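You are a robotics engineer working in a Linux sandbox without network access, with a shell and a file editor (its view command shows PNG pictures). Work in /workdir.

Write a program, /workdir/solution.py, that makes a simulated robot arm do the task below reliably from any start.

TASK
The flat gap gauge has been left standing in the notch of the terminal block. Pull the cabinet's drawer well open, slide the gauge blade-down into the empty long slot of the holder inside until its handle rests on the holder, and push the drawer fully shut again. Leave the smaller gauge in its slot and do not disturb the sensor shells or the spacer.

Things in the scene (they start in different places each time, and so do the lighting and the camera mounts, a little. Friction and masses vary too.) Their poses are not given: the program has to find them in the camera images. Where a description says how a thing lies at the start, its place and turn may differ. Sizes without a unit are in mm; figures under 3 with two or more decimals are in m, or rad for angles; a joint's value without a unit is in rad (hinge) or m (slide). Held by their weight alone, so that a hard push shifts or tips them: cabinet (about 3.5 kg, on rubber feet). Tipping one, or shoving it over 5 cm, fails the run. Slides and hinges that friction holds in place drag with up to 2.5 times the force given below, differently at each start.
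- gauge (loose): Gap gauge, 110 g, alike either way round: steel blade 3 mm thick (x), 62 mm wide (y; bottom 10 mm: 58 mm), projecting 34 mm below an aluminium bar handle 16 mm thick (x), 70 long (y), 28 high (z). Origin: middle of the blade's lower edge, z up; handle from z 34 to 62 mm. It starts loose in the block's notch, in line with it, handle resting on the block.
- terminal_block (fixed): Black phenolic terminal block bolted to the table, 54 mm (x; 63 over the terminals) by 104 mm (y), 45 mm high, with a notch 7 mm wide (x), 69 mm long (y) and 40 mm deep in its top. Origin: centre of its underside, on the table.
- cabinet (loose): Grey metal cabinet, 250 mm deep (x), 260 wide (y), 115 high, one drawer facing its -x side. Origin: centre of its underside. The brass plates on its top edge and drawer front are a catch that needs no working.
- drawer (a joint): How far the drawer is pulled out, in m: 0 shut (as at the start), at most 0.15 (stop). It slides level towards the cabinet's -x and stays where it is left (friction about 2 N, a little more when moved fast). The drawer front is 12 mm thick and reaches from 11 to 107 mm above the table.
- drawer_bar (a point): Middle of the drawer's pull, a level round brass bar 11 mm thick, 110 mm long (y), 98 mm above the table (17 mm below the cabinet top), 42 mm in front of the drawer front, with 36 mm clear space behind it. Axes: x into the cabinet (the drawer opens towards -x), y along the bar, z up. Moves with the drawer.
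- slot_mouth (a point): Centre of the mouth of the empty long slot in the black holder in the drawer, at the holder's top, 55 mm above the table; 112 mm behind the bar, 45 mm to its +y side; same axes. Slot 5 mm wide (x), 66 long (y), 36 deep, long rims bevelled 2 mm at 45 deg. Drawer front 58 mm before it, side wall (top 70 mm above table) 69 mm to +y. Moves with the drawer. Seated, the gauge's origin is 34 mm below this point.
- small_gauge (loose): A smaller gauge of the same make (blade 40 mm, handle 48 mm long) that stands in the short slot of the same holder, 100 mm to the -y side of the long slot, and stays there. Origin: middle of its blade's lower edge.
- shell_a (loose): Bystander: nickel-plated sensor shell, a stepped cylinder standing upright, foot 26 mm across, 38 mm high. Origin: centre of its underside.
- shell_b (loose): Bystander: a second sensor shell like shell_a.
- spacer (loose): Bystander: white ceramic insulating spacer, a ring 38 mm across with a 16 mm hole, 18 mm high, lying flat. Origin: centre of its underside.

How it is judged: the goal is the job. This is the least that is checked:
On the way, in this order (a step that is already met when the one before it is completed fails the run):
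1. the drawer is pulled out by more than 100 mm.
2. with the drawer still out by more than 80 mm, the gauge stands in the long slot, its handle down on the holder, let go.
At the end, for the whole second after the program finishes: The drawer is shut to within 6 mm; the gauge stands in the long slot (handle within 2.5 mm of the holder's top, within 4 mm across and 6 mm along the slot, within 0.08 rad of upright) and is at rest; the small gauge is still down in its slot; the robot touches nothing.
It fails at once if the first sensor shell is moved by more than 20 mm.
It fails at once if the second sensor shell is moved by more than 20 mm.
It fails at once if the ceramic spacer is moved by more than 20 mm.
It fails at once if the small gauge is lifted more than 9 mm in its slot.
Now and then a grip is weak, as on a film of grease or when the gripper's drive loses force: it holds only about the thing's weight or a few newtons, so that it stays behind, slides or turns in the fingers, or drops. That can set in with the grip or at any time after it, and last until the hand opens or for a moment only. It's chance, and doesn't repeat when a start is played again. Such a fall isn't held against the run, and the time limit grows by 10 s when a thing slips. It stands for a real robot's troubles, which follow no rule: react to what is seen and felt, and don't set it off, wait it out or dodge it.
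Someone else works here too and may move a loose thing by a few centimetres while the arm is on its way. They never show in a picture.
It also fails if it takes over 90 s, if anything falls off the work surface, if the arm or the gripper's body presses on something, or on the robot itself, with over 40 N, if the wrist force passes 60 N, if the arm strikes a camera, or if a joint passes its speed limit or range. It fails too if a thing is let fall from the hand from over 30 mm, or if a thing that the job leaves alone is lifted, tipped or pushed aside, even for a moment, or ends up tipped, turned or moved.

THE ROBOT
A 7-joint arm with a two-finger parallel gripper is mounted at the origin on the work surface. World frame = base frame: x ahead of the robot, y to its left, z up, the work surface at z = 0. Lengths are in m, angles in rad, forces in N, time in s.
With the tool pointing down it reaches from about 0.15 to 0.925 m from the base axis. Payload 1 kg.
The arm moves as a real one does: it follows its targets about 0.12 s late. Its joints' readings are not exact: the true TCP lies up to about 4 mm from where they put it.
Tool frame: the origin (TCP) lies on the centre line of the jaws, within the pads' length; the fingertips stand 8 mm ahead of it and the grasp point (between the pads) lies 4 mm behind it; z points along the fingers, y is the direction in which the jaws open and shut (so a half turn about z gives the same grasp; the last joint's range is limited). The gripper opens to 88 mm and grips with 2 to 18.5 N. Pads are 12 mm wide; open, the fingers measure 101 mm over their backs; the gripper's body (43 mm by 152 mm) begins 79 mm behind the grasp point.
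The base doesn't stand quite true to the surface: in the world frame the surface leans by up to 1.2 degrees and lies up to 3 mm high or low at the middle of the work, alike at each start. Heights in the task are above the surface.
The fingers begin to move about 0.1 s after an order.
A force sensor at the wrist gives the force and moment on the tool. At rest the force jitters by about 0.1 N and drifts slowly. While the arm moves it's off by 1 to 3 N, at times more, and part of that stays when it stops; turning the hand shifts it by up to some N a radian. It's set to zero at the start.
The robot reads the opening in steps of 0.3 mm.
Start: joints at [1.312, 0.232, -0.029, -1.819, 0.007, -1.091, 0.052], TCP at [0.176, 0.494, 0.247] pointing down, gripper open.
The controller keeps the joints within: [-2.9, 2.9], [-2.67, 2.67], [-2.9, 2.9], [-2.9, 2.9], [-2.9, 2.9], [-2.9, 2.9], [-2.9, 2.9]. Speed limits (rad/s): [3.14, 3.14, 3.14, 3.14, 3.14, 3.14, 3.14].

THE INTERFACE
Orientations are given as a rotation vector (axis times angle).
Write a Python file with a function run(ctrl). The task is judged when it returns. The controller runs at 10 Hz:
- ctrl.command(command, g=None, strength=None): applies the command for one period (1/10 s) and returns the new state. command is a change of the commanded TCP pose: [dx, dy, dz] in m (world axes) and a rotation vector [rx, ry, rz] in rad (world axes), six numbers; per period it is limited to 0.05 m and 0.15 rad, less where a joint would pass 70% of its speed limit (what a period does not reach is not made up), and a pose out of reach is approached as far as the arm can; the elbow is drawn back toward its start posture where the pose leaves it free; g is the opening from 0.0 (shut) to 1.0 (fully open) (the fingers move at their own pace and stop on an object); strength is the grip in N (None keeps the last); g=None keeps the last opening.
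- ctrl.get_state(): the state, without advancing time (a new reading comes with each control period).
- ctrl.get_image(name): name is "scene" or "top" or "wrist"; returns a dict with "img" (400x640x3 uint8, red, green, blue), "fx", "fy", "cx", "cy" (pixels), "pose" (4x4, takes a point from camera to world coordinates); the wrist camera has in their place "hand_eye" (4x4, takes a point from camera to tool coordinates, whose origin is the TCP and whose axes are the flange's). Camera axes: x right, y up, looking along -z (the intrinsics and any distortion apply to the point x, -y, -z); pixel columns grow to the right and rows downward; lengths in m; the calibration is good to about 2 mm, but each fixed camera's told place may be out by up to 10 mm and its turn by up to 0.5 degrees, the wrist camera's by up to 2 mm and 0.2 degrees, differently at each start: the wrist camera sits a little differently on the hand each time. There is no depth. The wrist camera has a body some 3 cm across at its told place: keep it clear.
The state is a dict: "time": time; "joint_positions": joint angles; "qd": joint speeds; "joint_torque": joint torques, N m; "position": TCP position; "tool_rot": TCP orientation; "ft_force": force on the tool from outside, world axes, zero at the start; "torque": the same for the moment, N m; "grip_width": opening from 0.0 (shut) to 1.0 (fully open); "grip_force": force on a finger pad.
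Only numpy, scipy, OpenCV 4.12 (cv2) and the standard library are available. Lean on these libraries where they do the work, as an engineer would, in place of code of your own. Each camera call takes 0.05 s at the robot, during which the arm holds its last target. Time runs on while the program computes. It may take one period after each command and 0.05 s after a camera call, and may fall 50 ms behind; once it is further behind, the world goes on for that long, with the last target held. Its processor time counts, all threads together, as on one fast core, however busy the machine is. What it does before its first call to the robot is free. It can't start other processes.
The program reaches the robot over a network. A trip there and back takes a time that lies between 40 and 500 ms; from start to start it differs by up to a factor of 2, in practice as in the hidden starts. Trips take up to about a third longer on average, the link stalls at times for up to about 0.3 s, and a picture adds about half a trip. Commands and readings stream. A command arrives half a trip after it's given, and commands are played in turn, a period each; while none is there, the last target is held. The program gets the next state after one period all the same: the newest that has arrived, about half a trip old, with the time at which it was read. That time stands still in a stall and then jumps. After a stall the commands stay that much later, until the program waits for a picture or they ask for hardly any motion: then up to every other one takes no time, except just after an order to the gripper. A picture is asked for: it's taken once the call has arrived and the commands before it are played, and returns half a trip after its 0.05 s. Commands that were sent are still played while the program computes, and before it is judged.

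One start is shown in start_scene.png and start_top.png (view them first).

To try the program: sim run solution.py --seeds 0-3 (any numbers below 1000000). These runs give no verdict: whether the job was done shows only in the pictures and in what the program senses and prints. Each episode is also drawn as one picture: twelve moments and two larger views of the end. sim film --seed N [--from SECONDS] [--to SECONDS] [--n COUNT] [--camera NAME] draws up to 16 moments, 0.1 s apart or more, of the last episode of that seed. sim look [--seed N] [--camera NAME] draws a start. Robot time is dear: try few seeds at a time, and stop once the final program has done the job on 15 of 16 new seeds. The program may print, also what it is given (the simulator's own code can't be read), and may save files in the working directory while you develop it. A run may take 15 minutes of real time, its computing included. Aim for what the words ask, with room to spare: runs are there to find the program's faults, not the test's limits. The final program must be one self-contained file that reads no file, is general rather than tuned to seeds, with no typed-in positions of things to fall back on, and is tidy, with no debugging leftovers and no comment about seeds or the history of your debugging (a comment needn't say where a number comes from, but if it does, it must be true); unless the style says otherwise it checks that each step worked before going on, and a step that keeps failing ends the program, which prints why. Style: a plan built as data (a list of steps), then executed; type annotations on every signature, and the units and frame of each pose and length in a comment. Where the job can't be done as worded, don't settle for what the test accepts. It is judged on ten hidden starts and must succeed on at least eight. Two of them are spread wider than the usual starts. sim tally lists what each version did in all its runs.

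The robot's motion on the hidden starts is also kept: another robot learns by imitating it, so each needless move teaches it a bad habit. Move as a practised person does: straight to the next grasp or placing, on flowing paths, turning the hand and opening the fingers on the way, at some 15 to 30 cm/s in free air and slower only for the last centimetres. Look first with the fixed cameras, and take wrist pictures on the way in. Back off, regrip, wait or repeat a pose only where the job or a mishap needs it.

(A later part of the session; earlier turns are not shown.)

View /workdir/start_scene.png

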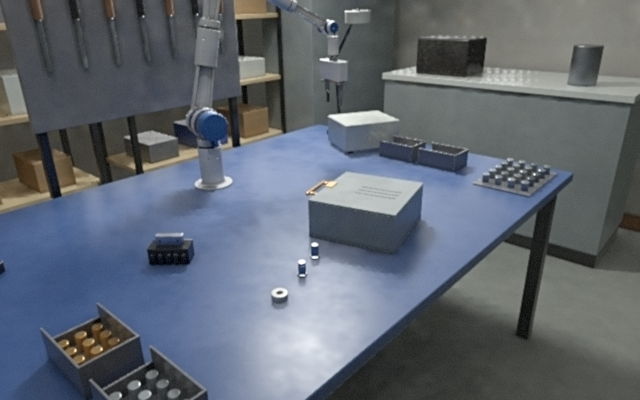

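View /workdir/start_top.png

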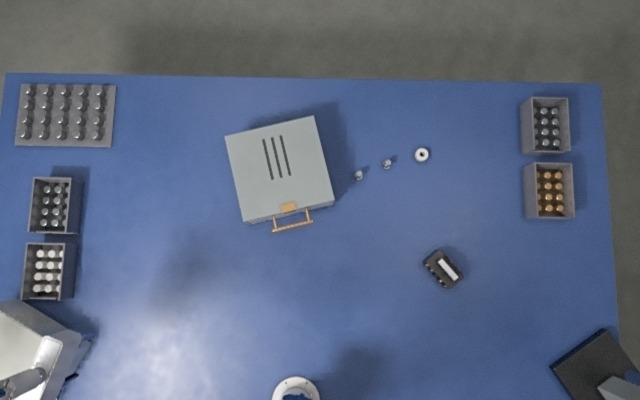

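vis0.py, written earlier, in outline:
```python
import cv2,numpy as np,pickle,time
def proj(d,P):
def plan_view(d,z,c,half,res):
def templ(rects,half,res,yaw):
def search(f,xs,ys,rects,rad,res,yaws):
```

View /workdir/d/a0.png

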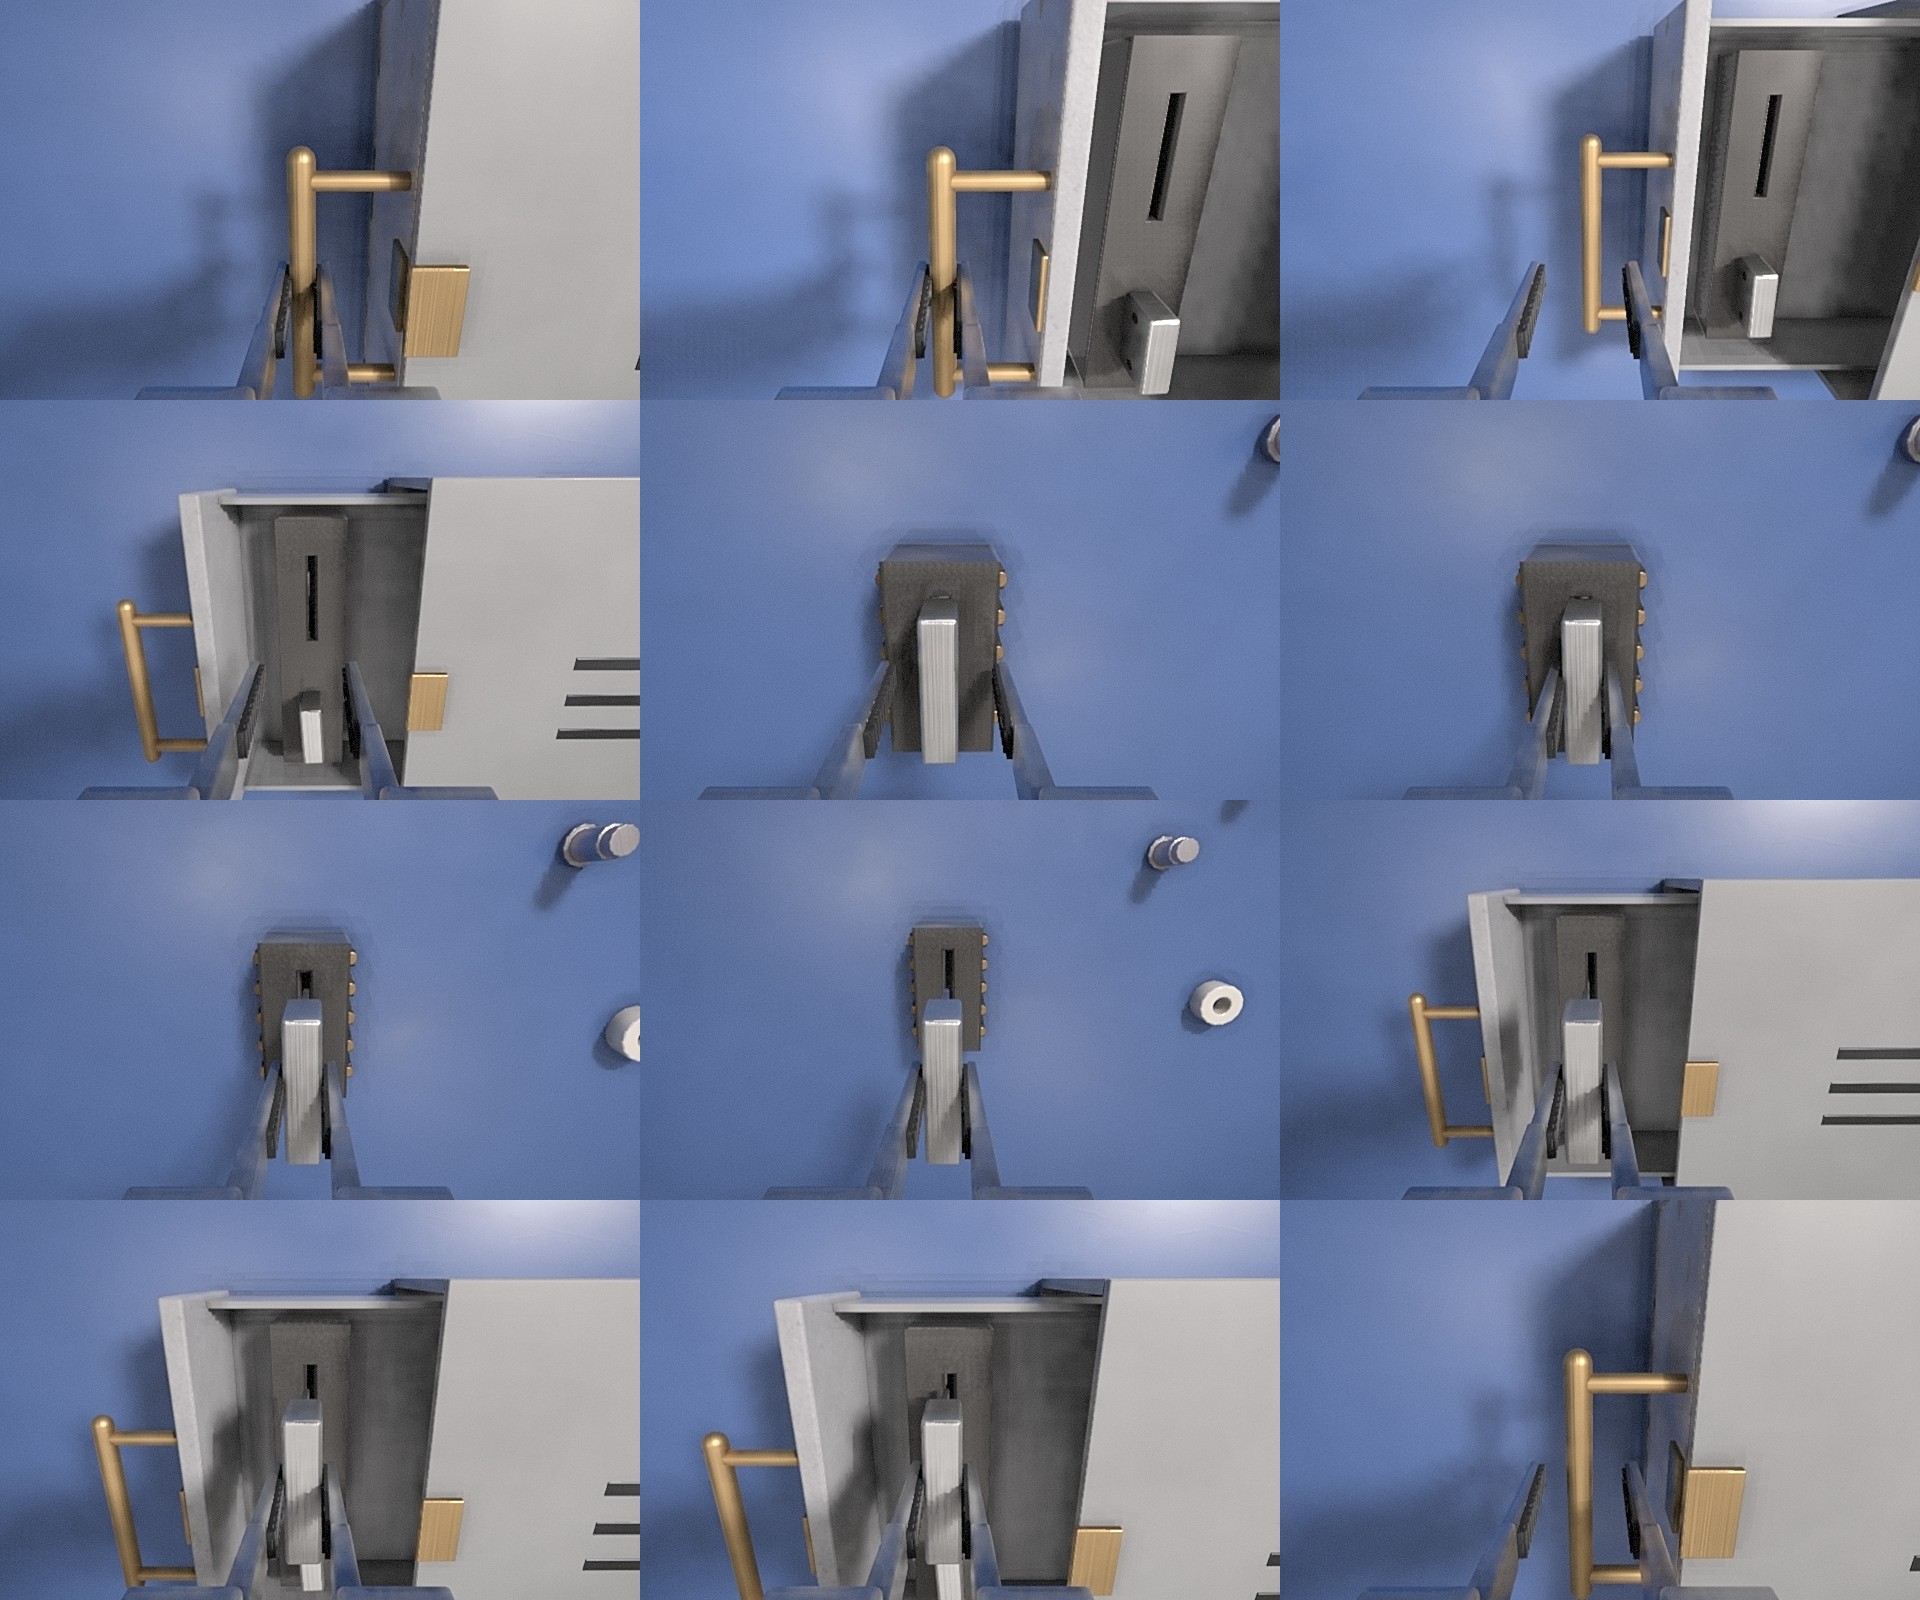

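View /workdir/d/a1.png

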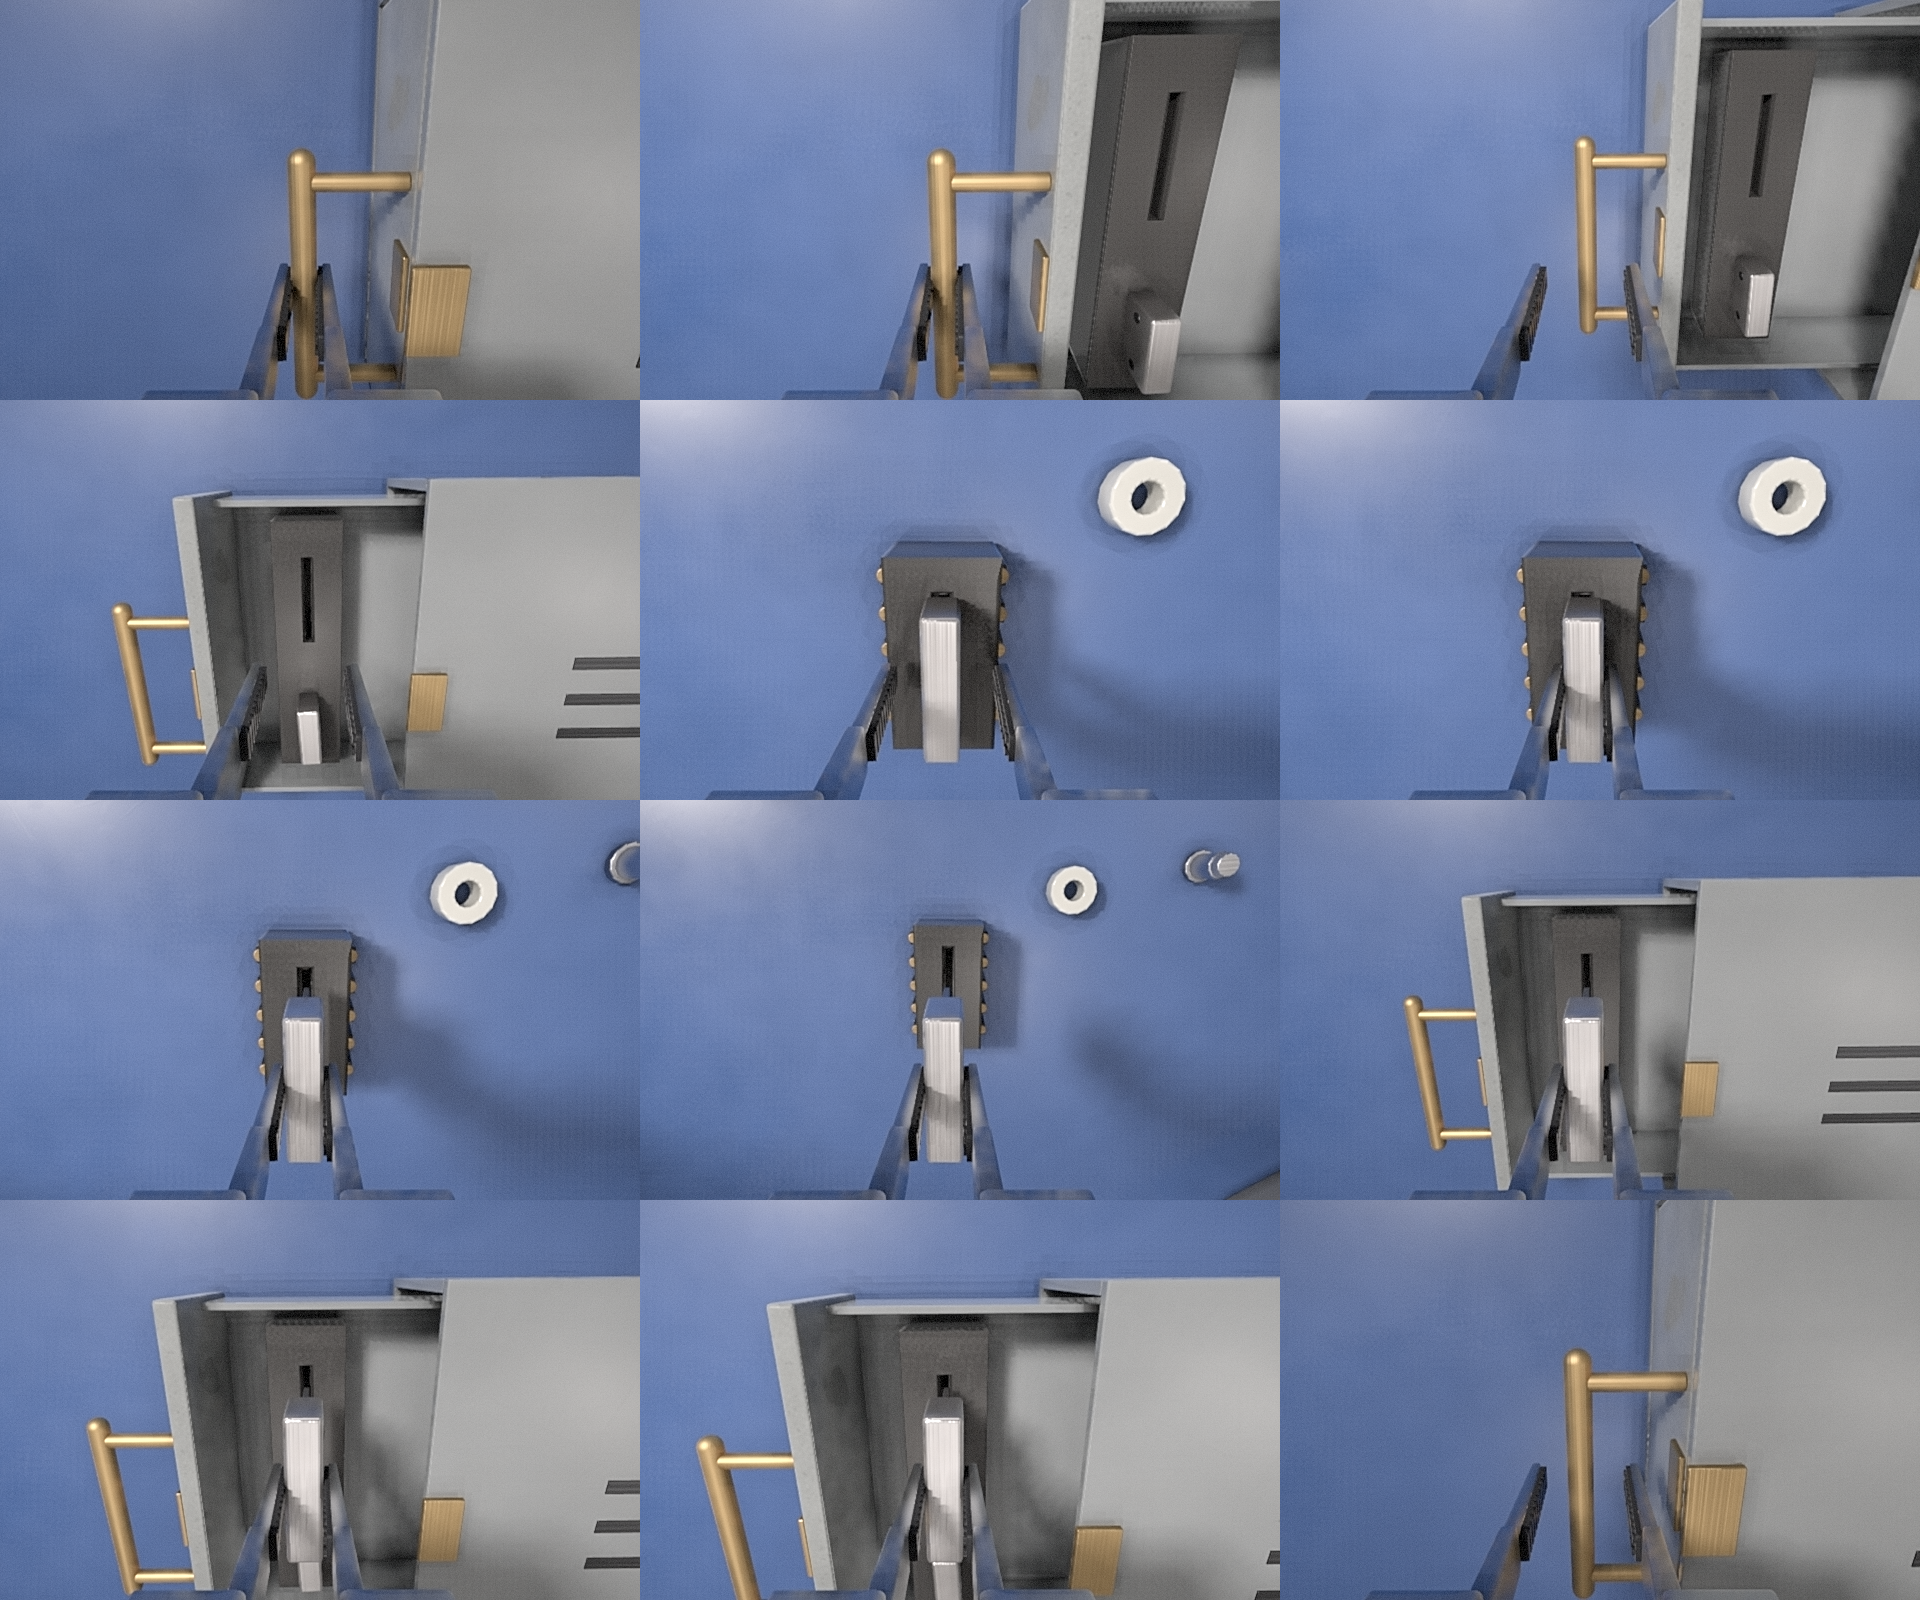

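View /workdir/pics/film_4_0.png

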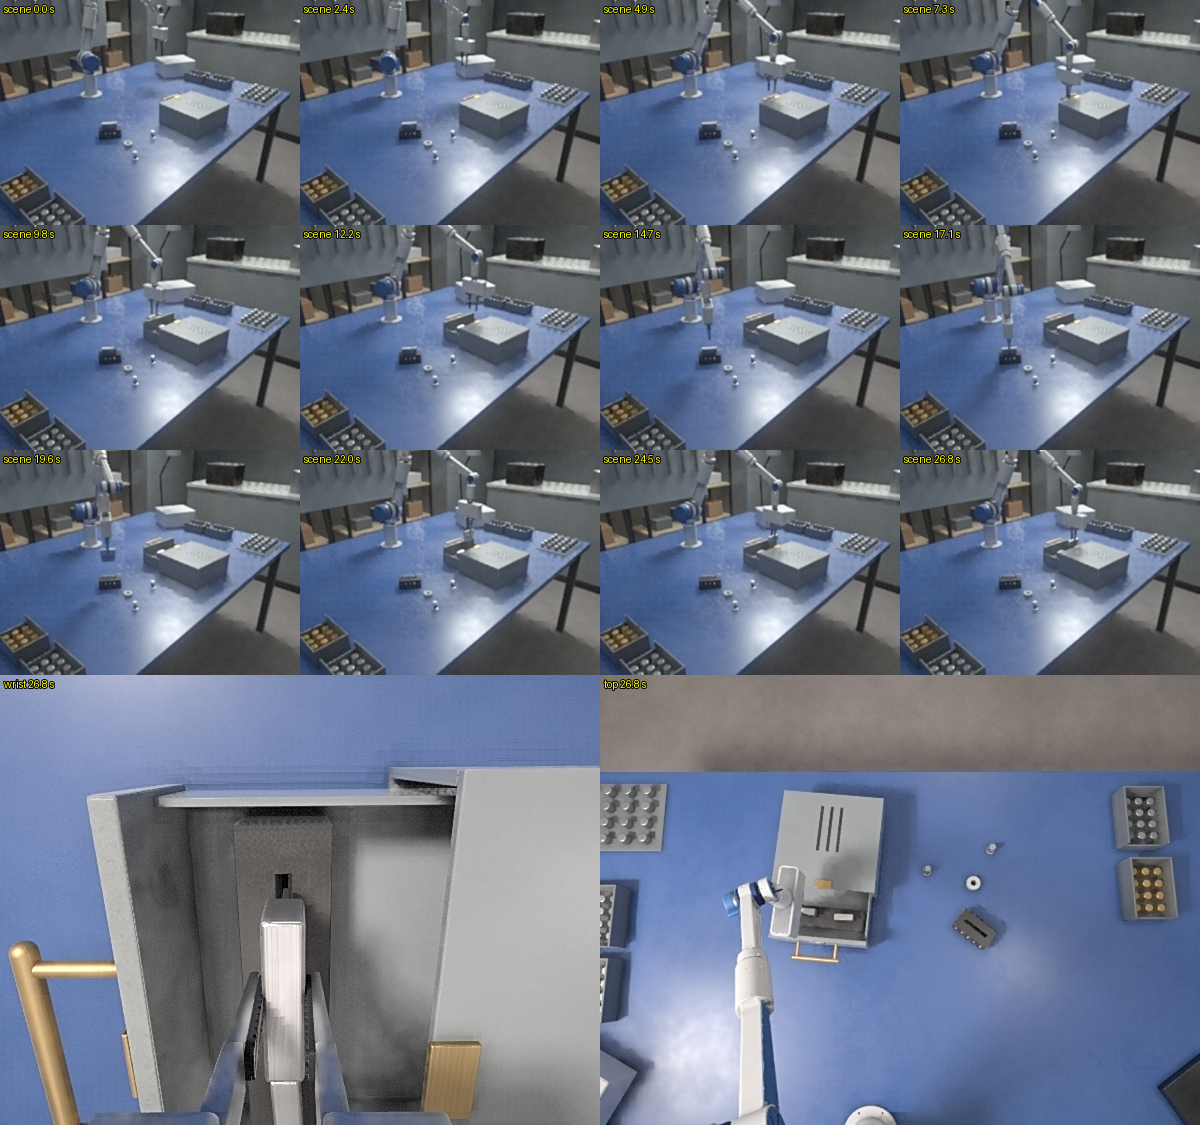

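```bash
cd /workdir; python3 -c "
import pickle,cv2,numpy as np
np.set_printoptions(precision=4,suppress=True,linewidth=200)
log,p=pickle.load(open('d/ex2_563.pkl','rb'))
for c,s in log: 
  if 4.5<s['time']<10.5 or 16.3<s['time']<20.5: print(round(s['time'],2),c,np.round((s['position']-c)*1e3,1),np.round(s['ft_force'],1),np.round(s['torque'],3),round(s['grip_width']*88,1),round(s['grip_force'],1))
rows=[]
for f in ('563','572'):
  log,p=pickle.load(open(f'd/ex2_{f}.pkl','rb'))
  w=[q['img'] for q in p if q['name']=='wrist']
  z=lambda a:cv2.resize(((a/255.)**.7*255).astype('u1'),None,fx=3.4,fy=3.4,interpolation=cv2.INTER_CUBIC)
  rows.append(np.hstack([z(w[6][110:380,255:365]),z(w[11][110:380,255:365]),z(w[12][110:380,255:365]),z(w[13][110:380,255:365]),z(w[14][110:380,255:365])]))
cv2.imwrite('d/a.png',np.vstack(rows)[...,::-1])
"
```

View /workdir/d/a.png

```text
4.57 [0.5622 0.0856 0.1413] [ 0.6 -0.9  8.5] [-0.3  0.2  0.2] [-0.004 -0.018  0.003] 35.2 0.0
4.67 [0.5623 0.0872 0.1323] [ 0.9 -1.9 15.6] [-0.1  0.1  0.3] [-0.008 -0.009  0.019] 35.2 0.0
4.77 [0.5625 0.089  0.122 ] [ 0.6 -2.6 19.3] [-0.6  0.1 -0.4] [ 0.014 -0.001 -0.001] 35.2 0.0
4.86 [0.5627 0.0908 0.1117] [ 0.1 -3.5 21.8] [-0.1  0.5 -0.6] [-0.007  0.015  0.008] 35.2 0.0
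4.97 [0.5628 0.0924 0.1028] [ 0.1 -3.8 20.2] [-0.4  0.  -0.3] [ 0.007  0.    -0.016] 35.2 0.0
5.07 [0.563  0.0936 0.0964] [ 0.  -3.6 16.3] [ 0.7 -0.6 -0. ] [ 0.006 -0.005  0.003] 35.2 0.0
5.17 [0.563 0.094 0.094] [-0.1 -2.3  9.8] [ 0.  -0.2 -0.4] [ 0.003 -0.005 -0.   ] 35.2 0.0
5.27 [0.563 0.094 0.094] [-0.1 -0.8  3.6] [ 0.3 -0.2 -0.7] [-0.002  0.005  0.001] 35.2 0.0
5.37 [0.563 0.094 0.094] [-0.1  0.5  0.9] [ 0.1  0.  -0.1] [-0.009 -0.001 -0.004] 35.2 0.0
5.47 [0.563 0.094 0.094] [0.  1.4 0.4] [-0.2  0.1 -0.2] [-0.009 -0.006 -0.002] 35.2 0.0
5.73 [0.563 0.094 0.094] [ 0.   0.8 -0.2] [-0.2 -0.1  0.2] [-0.001  0.    -0.011] 35.2 0.0
5.83 [0.563 0.094 0.094] [ 0.1  0.5 -0.3] [ 0.1 -0.1 -0.2] [-0.002  0.004 -0.001] 34.6 0.0
5.93 [0.563 0.094 0.094] [ 0.1  0.4 -0.2] [ 0.1  0.2 -0.1] [ 0.01   0.    -0.014] 21.0 0.0
6.04 [0.563 0.094 0.094] [-1.1  0.2 -0.2] [-2.6 -0.1  1.5] [-0.016  0.436  0.011] 10.3 18.5
6.14 [0.563 0.094 0.094] [-1.1  0.2 -0.1] [-2.9 -0.1  1. ] [-0.042  0.524  0.01 ] 10.3 18.5
6.24 [0.563 0.094 0.094] [-1.1  0.2 -0.1] [-3.6 -0.2  1.4] [-0.058  0.626 -0.001] 10.3 18.5
6.34 [0.563 0.094 0.094] [-1.1  0.2 -0.1] [-4.1 -0.2  1.4] [-0.055  0.735 -0.   ] 10.3 18.5
6.6 [0.5615 0.0937 0.094 ] [ 0.4  0.4 -0.1] [-5.4 -0.2  1.6] [-0.069  0.942 -0.005] 10.3 18.5
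6.7 [0.5573 0.093  0.094 ] [ 4.7  1.2 -0.1] [-4.1 -0.1  0.3] [-0.059  0.714 -0.005] 10.3 18.5
6.79 [0.5507 0.0918 0.094 ] [11.2  2.4 -0. ] [ 1.5  0.2 -5.5] [ 0.003 -0.229 -0.004] 10.3 18.5
6.9 [0.5422 0.0902 0.094 ] [17.6  3.5  0. ] [ 5.6  0.1 -9.7] [ 0.006 -0.891 -0.002] 10.3 18.5
6.98 [0.5322 0.0884 0.094 ] [22.8  4.4  0.1] [ 5.4  1.2 -9.2] [ 0.127 -0.855 -0.007] 10.3 18.5
7.1 [0.521  0.0864 0.094 ] [25.   4.7  0.1] [ 5.9  1.  -9.3] [ 0.089 -0.887  0.004] 10.3 18.5
7.2 [0.509  0.0842 0.094 ] [27.3  5.   0.1] [ 5.6 -1.1 -9.4] [-0.17  -0.922 -0.008] 10.3 18.5
7.3 [0.4966 0.0819 0.094 ] [28.7  5.1  0.2] [ 5.7 -0.9 -9.7] [-0.149 -0.934 -0.011] 10.3 18.5
7.32 [0.4842 0.0797 0.094 ] [39.2  7.   0.2] [ 5.3 -0.9 -9.4] [-0.149 -0.936  0.   ] 10.3 18.5
7.48 [0.4722 0.0775 0.094 ] [31.6  5.3  0.3] [ 4.  -0.8 -8. ] [-0.194 -0.632 -0.02 ] 10.3 18.5
7.6 [0.461  0.0754 0.094 ] [33.7  5.6  0.4] [  6.2  -1.5 -10.3] [-0.251 -1.037 -0.   ] 10.3 18.5
7.69 [0.4509 0.0736 0.094 ] [33.4  5.4  0.4] [  5.4  -1.9 -10.2] [-0.282 -0.955 -0.011] 10.3 18.5
7.79 [0.4424 0.0721 0.094 ] [30.   4.6  0.4] [ 5.  -2.6 -9.8] [-0.331 -0.933 -0.005] 10.3 18.5
7.88 [0.4359 0.0709 0.094 ] [26.5  3.8  0.5] [ 5.4 -2.6 -9.3] [-0.399 -0.922  0.001] 10.3 18.5
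8.0 [0.4317 0.0701 0.094 ] [19.5  2.4  0.5] [ 5.  -2.6 -9.9] [-0.45  -0.913  0.008] 10.3 18.5
8.1 [0.4302 0.0698 0.094 ] [13.1  1.1  0.6] [ 5.4 -2.8 -9.9] [-0.5   -0.878  0.015] 10.3 18.5
8.19 [0.4302 0.0698 0.094 ] [7.7 0.1 0.6] [  4.9  -3.3 -10. ] [-0.512 -0.855  0.004] 10.3 18.5
8.3 [0.4302 0.0698 0.094 ] [ 3.9 -0.7  0.6] [ 4.7 -2.8 -9.3] [-0.532 -0.829  0.001] 10.3 18.5
8.39 [0.4302 0.0698 0.094 ] [ 2.9 -0.9  0.6] [ 4.9 -3.1 -9.6] [-0.495 -0.824  0.003] 10.3 18.5
8.73 [0.4302 0.0698 0.094 ] [ 2.8 -0.9  0.6] [  4.9  -2.4 -10. ] [-0.406 -0.843  0.012] 10.3 18.5
8.82 [0.4302 0.0698 0.094 ] [ 2.5 -0.8  0.7] [-0.  -0.1 -0.2] [-0.016 -0.023 -0.004] 11.6 0.0
8.93 [0.4302 0.0698 0.094 ] [ 1.7 -0.5  1.4] [ 0.  -0.  -0.2] [-0.011 -0.002  0.013] 27.3 0.0
9.03 [0.4302 0.0698 0.094 ] [ 1.2 -0.1  1.3] [ 0.   0.3 -0.5] [ 0.012  0.012 -0.011] 34.3 0.0
9.12 [0.4302 0.0698 0.094 ] [0.9 0.2 1.1] [ 0.1 -0.1 -0.4] [-0.008  0.008  0.003] 34.9 0.0
9.23 [0.4302 0.0698 0.0992] [ 0.6  0.4 -4.2] [-0.1 -0.  -0.4] [-0.021  0.005  0.005] 35.2 0.0
9.32 [0.4302 0.0698 0.1116] [ -0.1   0.4 -16.4] [-0.4 -0.3 -0.3] [-0.005 -0.001 -0.005] 35.2 0.0
9.43 [0.4302 0.0698 0.1264] [ -1.9   0.2 -26.7] [-0.8 -0.1 -0.5] [-0.006 -0.002  0.013] 35.2 0.0
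9.53 [0.4302 0.0698 0.1388] [ -1.3   0.9 -28.7] [-0.3 -0.5  0.2] [-0.007  0.002  0.002] 35.2 0.0
9.62 [0.4302 0.0698 0.144 ] [ -0.4   1.8 -21. ] [-0.4 -0.1  0.1] [ 0.001 -0.001  0.01 ] 35.2 0.0
9.73 [0.4302 0.0698 0.144 ] [ 0.2  1.8 -6.9] [ 0.  -0.4  0.3] [-0.004 -0.005 -0.006] 35.2 0.0
9.83 [0.4302 0.0698 0.144 ] [ 0.4  1.4 -0.9] [-0.2 -0.2  0. ] [ 0.001 -0.004  0.004] 35.2 0.0
9.93 [0.4302 0.0698 0.144 ] [0.  1.  0.1] [-0.4 -0.3 -0. ] [0.001 0.018 0.003] 35.2 0.0
10.22 [0.4358 0.0734 0.1452] [-5.7 -2.7 -0.9] [-0.2 -0.1 -0.2] [ 0.002 -0.006  0.005] 35.2 0.0
10.32 [0.4504 0.0826 0.1482] [-18.7 -11.5  -3. ] [-0.6 -0.6 -0.2] [-0.01   0.018 -0.002] 35.2 0.0
10.42 [0.4704 0.0951 0.1523] [-31.1 -21.2  -5.1] [-1.2 -0.9 -1. ] [-0.023  0.026  0.001] 35.2 0.0
16.37 [ 0.466 -0.302  0.06 ] [ 0.   0.4 -0.3] [-0.1 -0.1 -0. ] [-0.009  0.     0.006] 43.9 0.0
16.47 [ 0.466 -0.302  0.06 ] [ 0.1  0.4 -0.2] [-0.2 -0.  -0. ] [-0.001 -0.008  0.006] 30.9 0.0
16.58 [ 0.466 -0.302  0.06 ] [0.2 0.4 0. ] [-0.3  0.1 -1.1] [-0.001 -0.011 -0.01 ] 16.0 18.5
16.68 [ 0.466 -0.302  0.06 ] [0.1 0.5 0. ] [-0.2 -0.2 -1.2] [-0.005 -0.002  0.   ] 16.0 18.5
16.77 [ 0.466 -0.302  0.06 ] [0.  0.6 0. ] [-0.  -0.1 -1.5] [0.013 0.005 0.006] 16.0 18.5
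16.88 [ 0.466 -0.302  0.06 ] [0.  0.5 0.1] [-0.2 -0.  -1.6] [-0.     0.002  0.014] 16.0 18.5
17.16 [ 0.466  -0.302   0.0628] [ 0.1  0.4 -2.4] [-0.1  0.  -1.5] [-0.005 -0.009  0.005] 16.0 18.5
17.26 [ 0.466  -0.302   0.0699] [ 0.1  0.4 -8.8] [ 0.  -0.2 -1.9] [-0.003 -0.012  0.002] 16.0 18.5
17.36 [ 0.466  -0.302   0.0797] [ -1.    1.1 -15.2] [-0.  -0.3 -1.7] [ 0.001  0.009 -0.009] 16.0 18.5
17.46 [ 0.466  -0.302   0.0903] [ -1.1   1.1 -18.4] [-0.2 -0.3 -2. ] [ 0.003  0.018 -0.005] 16.0 18.5
17.55 [ 0.466  -0.302   0.1001] [ -0.3   0.6 -19.7] [-0.5 -0.2 -1.6] [-0.006 -0.003  0.003] 16.0 18.5
17.66 [ 0.466  -0.302   0.1072] [  0.    0.5 -16.2] [ 0.2 -0.7 -1.5] [-0.    -0.006 -0.006] 16.0 18.5
17.76 [ 0.466 -0.302  0.11 ] [ 0.3  0.3 -9.5] [ 0.7 -0.1 -1.1] [-0.003 -0.003  0.002] 16.0 18.5
17.86 [ 0.466 -0.302  0.11 ] [ 0.5  0.2 -2.8] [-0.4  0.5 -1.2] [-0.    -0.008  0.   ] 16.0 18.5
17.96 [ 0.466 -0.302  0.11 ] [ 0.4  0.3 -0. ] [-0.1 -0.1 -1.2] [ 0.004 -0.003  0.005] 16.0 18.5
18.06 [ 0.466 -0.302  0.11 ] [0.2 0.4 0.2] [-0.2 -0.  -1.5] [0.001 0.014 0.013] 16.0 18.5
18.32 [ 0.466  -0.302   0.1173] [ 0.4  0.3 -6.9] [ 0.1  0.  -1.3] [0.004 0.004 0.004] 16.0 18.5
18.43 [ 0.466  -0.302   0.1346] [ -0.5   0.8 -22.3] [-0.4  0.4 -1.3] [0.02  0.034 0.01 ] 16.0 18.5
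18.52 [ 0.466  -0.302   0.1554] [ -0.8   0.9 -37.1] [ 0.7 -0.3 -1.4] [0.01  0.001 0.001] 16.0 18.5
18.63 [ 0.466  -0.302   0.1727] [ -0.3   0.7 -36.4] [-0.1 -0.  -1.3] [ 0.005 -0.001  0.001] 16.0 18.5
18.73 [ 0.466 -0.302  0.18 ] [  0.3   0.3 -25.7] [ 0.4  0.5 -2.1] [-0.014 -0.002  0.004] 16.0 18.5
18.82 [ 0.466 -0.302  0.18 ] [ 0.9 -0.1 -9. ] [-0.2 -0.3 -0.7] [-0.013 -0.004  0.015] 16.0 18.5
18.93 [ 0.466 -0.302  0.18 ] [ 0.9 -0.  -0.5] [ 0.  -0.3 -0.8] [ 0.009 -0.001  0.003] 16.0 18.5
19.03 [ 0.466 -0.302  0.18 ] [0.3 0.4 0.2] [-0.1 -0.1 -1.4] [0.013 0.007 0.002] 16.0 18.5
19.3 [ 0.4663 -0.3001  0.18  ] [-0.2 -1.5  0.2] [-0.1 -0.  -1.4] [ 0.008 -0.003 -0.003] 16.0 18.5
19.4 [ 0.4671 -0.2947  0.18  ] [-0.8 -6.7  0.3] [ 0.  -0.4 -1.7] [-0.006 -0.    -0.011] 16.0 18.5
19.5 [ 0.4684 -0.2859  0.18  ] [ -1.6 -13.6   0.7] [ 0.1 -0.7 -1.7] [-0.029 -0.002  0.001] 16.0 18.5
19.6 [ 0.4702 -0.2742  0.18  ] [ -2.7 -19.1   0.6] [ 0.  -0.4 -1.2] [-0.022  0.007  0.   ] 16.0 18.5
19.68 [ 0.4724 -0.2598  0.18  ] [ -3.8 -25.5   0.5] [ 0.2  0.3 -0.9] [-0.013 -0.009  0.004] 16.0 18.5
19.79 [ 0.475 -0.243  0.18 ] [ -4.3 -29.6   0.5] [ 0.9 -1.3 -1.3] [-0.011 -0.009 -0.005] 16.0 18.5
19.9 [ 0.4778 -0.2242  0.18  ] [ -4.7 -32.8   0.5] [-0.3  0.1 -1.1] [-0.017 -0.014 -0.011] 16.0 18.5
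20.0 [ 0.481  -0.2035  0.18  ] [ -5.2 -36.3   0.5] [-0.5  0.4 -1. ] [-0.019 -0.004 -0.003] 16.0 18.5
20.1 [ 0.4843 -0.1814  0.18  ] [ -5.6 -39.2   0.5] [-0.  -0.8 -2.4] [-0.007 -0.014  0.014] 16.0 18.5
20.18 [ 0.4879 -0.1581  0.18  ] [ -6.5 -45.3   0.5] [ 0.1 -0.9 -2.6] [-0.015 -0.001 -0.001] 16.0 18.5
20.29 [ 0.4916 -0.1339  0.18  ] [ -6.5 -45.6   0.5] [-0.5  0.4 -2.3] [-0.001 -0.018 -0.008] 16.0 18.5
20.4 [ 0.4953 -0.109   0.18  ] [ -6.5 -45.2   0.5] [-1.  -0.6 -2.1] [-0.02   0.009  0.002] 16.0 18.5
```

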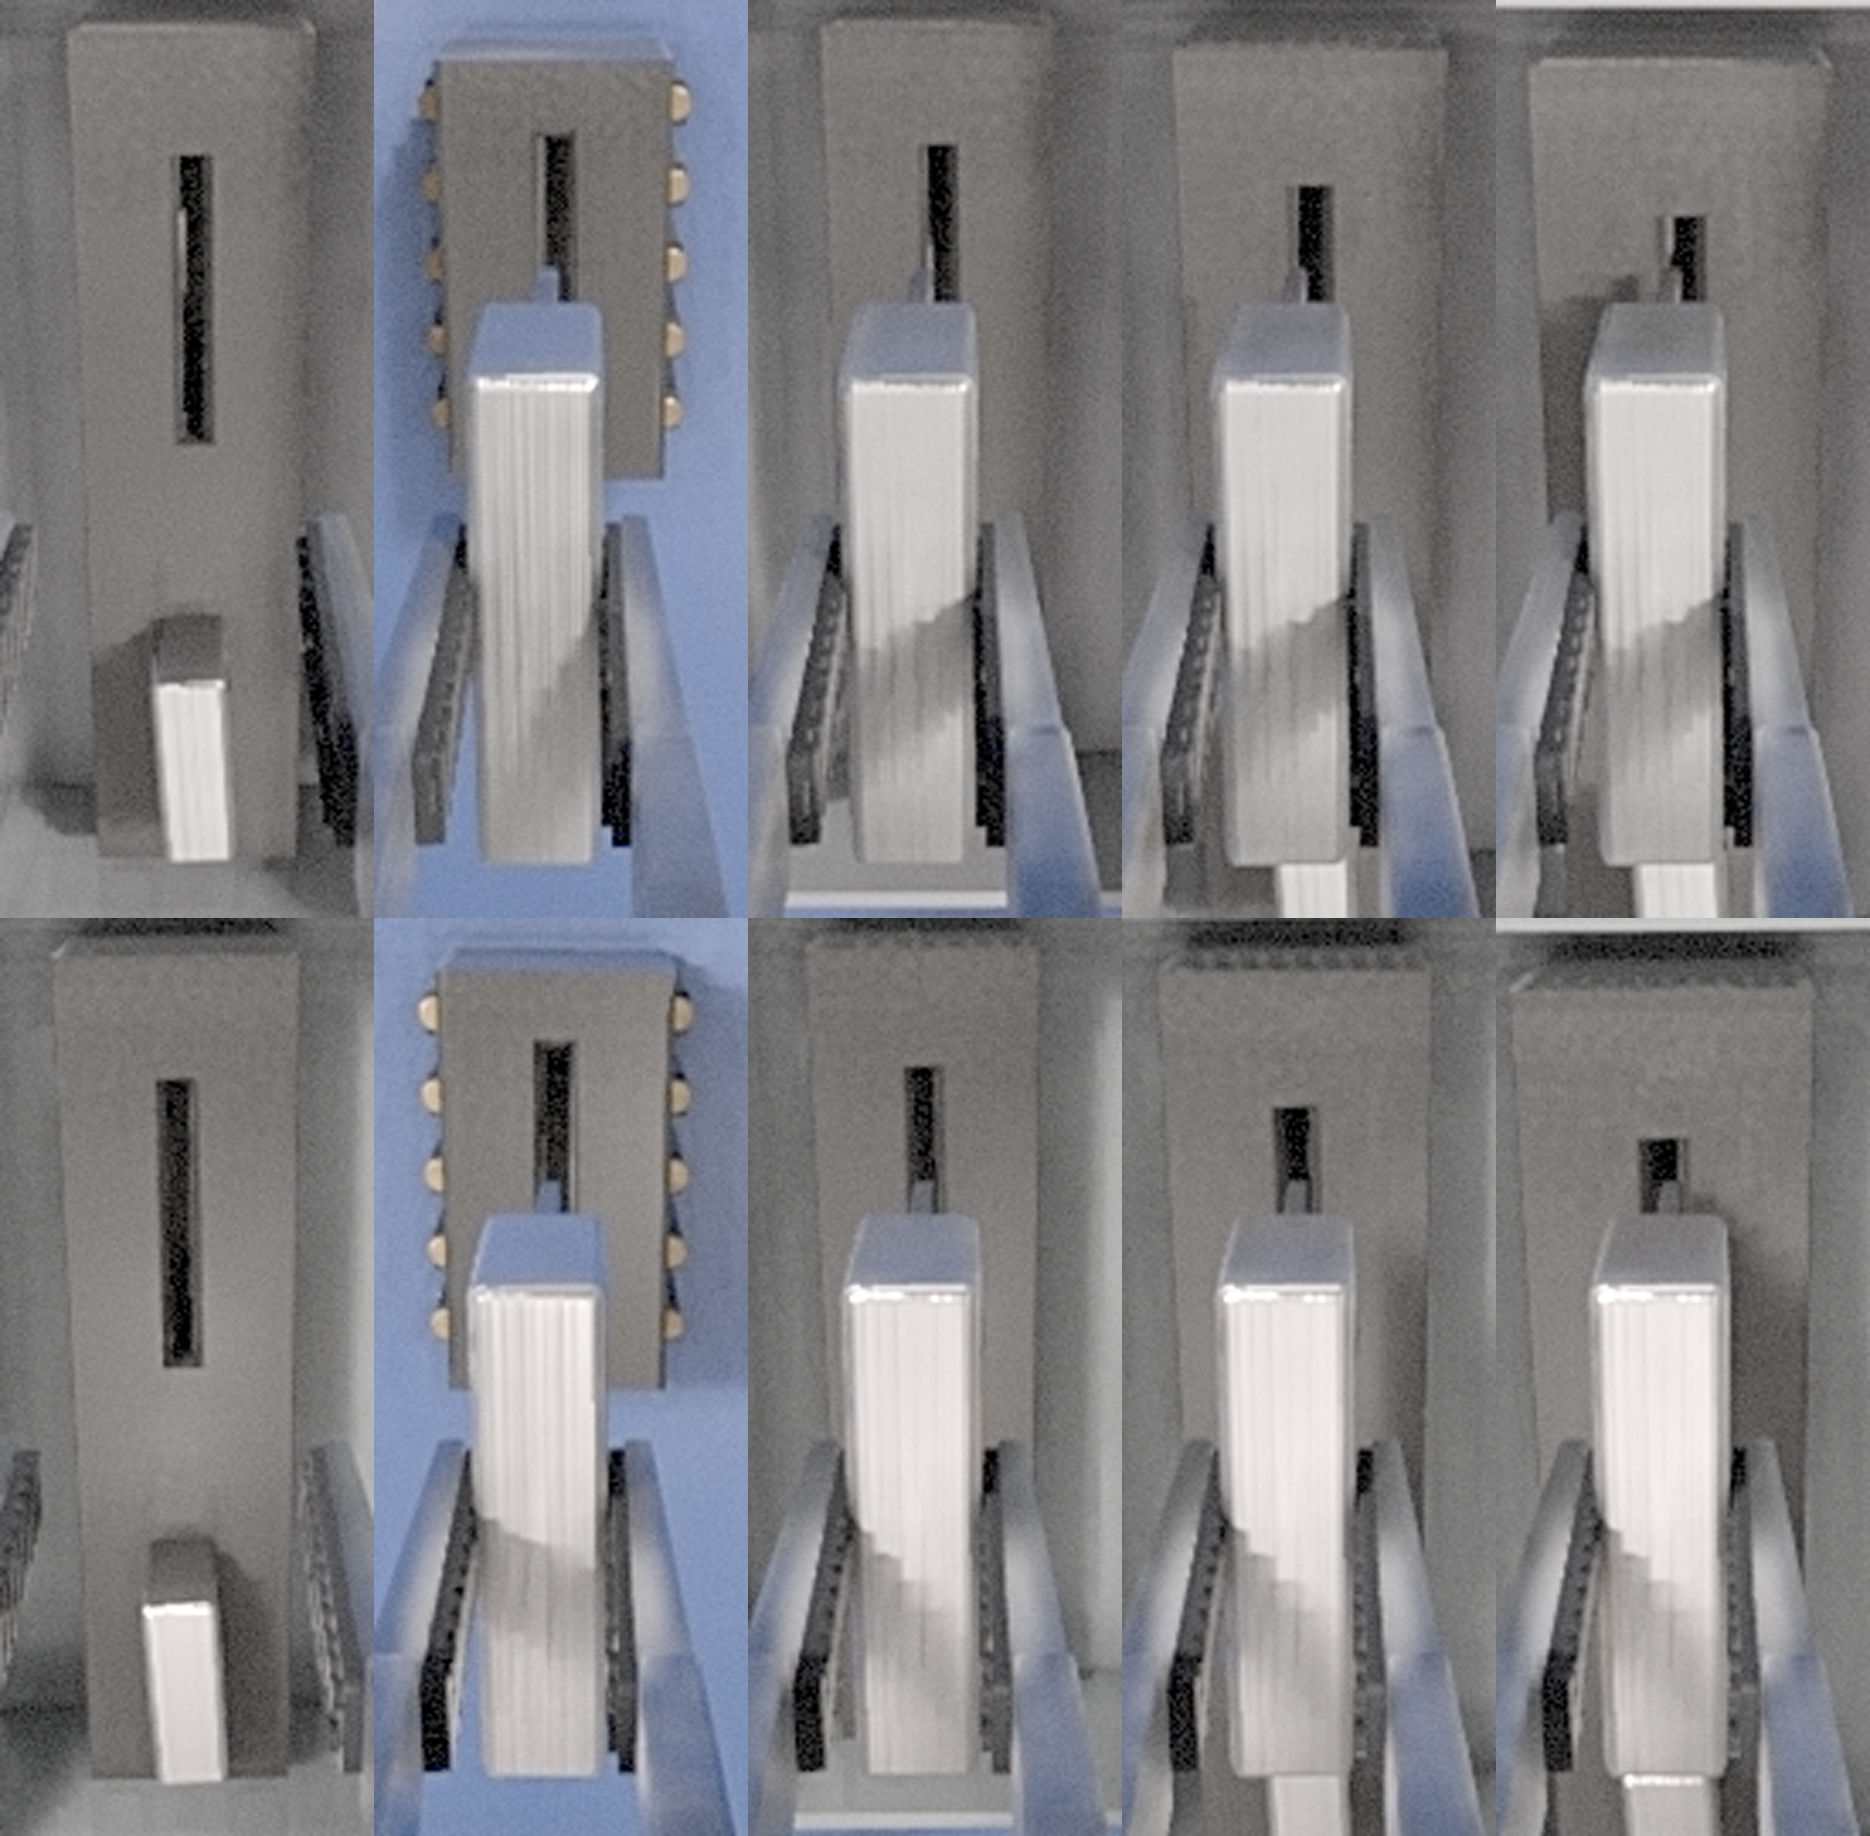

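```bash
cd /workdir; cat > t2.py <<'E'
import pickle,cv2,numpy as np
from scipy.spatial.transform import Rotation as R
from scipy.optimize import least_squares
np.set_printoptions(precision=2,suppress=True,linewidth=200)
from vis0 import proj
def Tm(p):
    T=np.eye(4); T[:3,:3]=R.from_rotvec(p[3:]).as_matrix(); T[:3,3]=p[:3]; return T
log,p=pickle.load(open('d/ex2_572.pkl','rb'))
w=[q for q in p if q['name']=='wrist']
b=np.array([.572,.123,0]);yaw=-.11; ex=np.array([np.cos(yaw),np.sin(yaw),0])
T=Tm(np.r_[b-.133*ex,0,0,yaw])
def rect(d,z,x0=-.03,x1=.26,y0=-.15,y1=.15,res=.0005):
    X,Y=np.meshgrid(np.arange(x0,x1,res),np.arange(y1,y0,-res))
    P=np.stack([X,Y,X*0+z],-1)@T[:3,:3].T+T[:3,3]
    return cv2.remap(d['img'],proj(d,P).astype('f4'),None,cv2.INTER_CUBIC)
cv2.imwrite('d/a.png',np.vstack([np.hstack([rect(w[i],z) for z in (.055,.098,.115)]) for i in (5,6)])[...,::-1])
E
python3 t2.py
```

View /workdir/d/a.png

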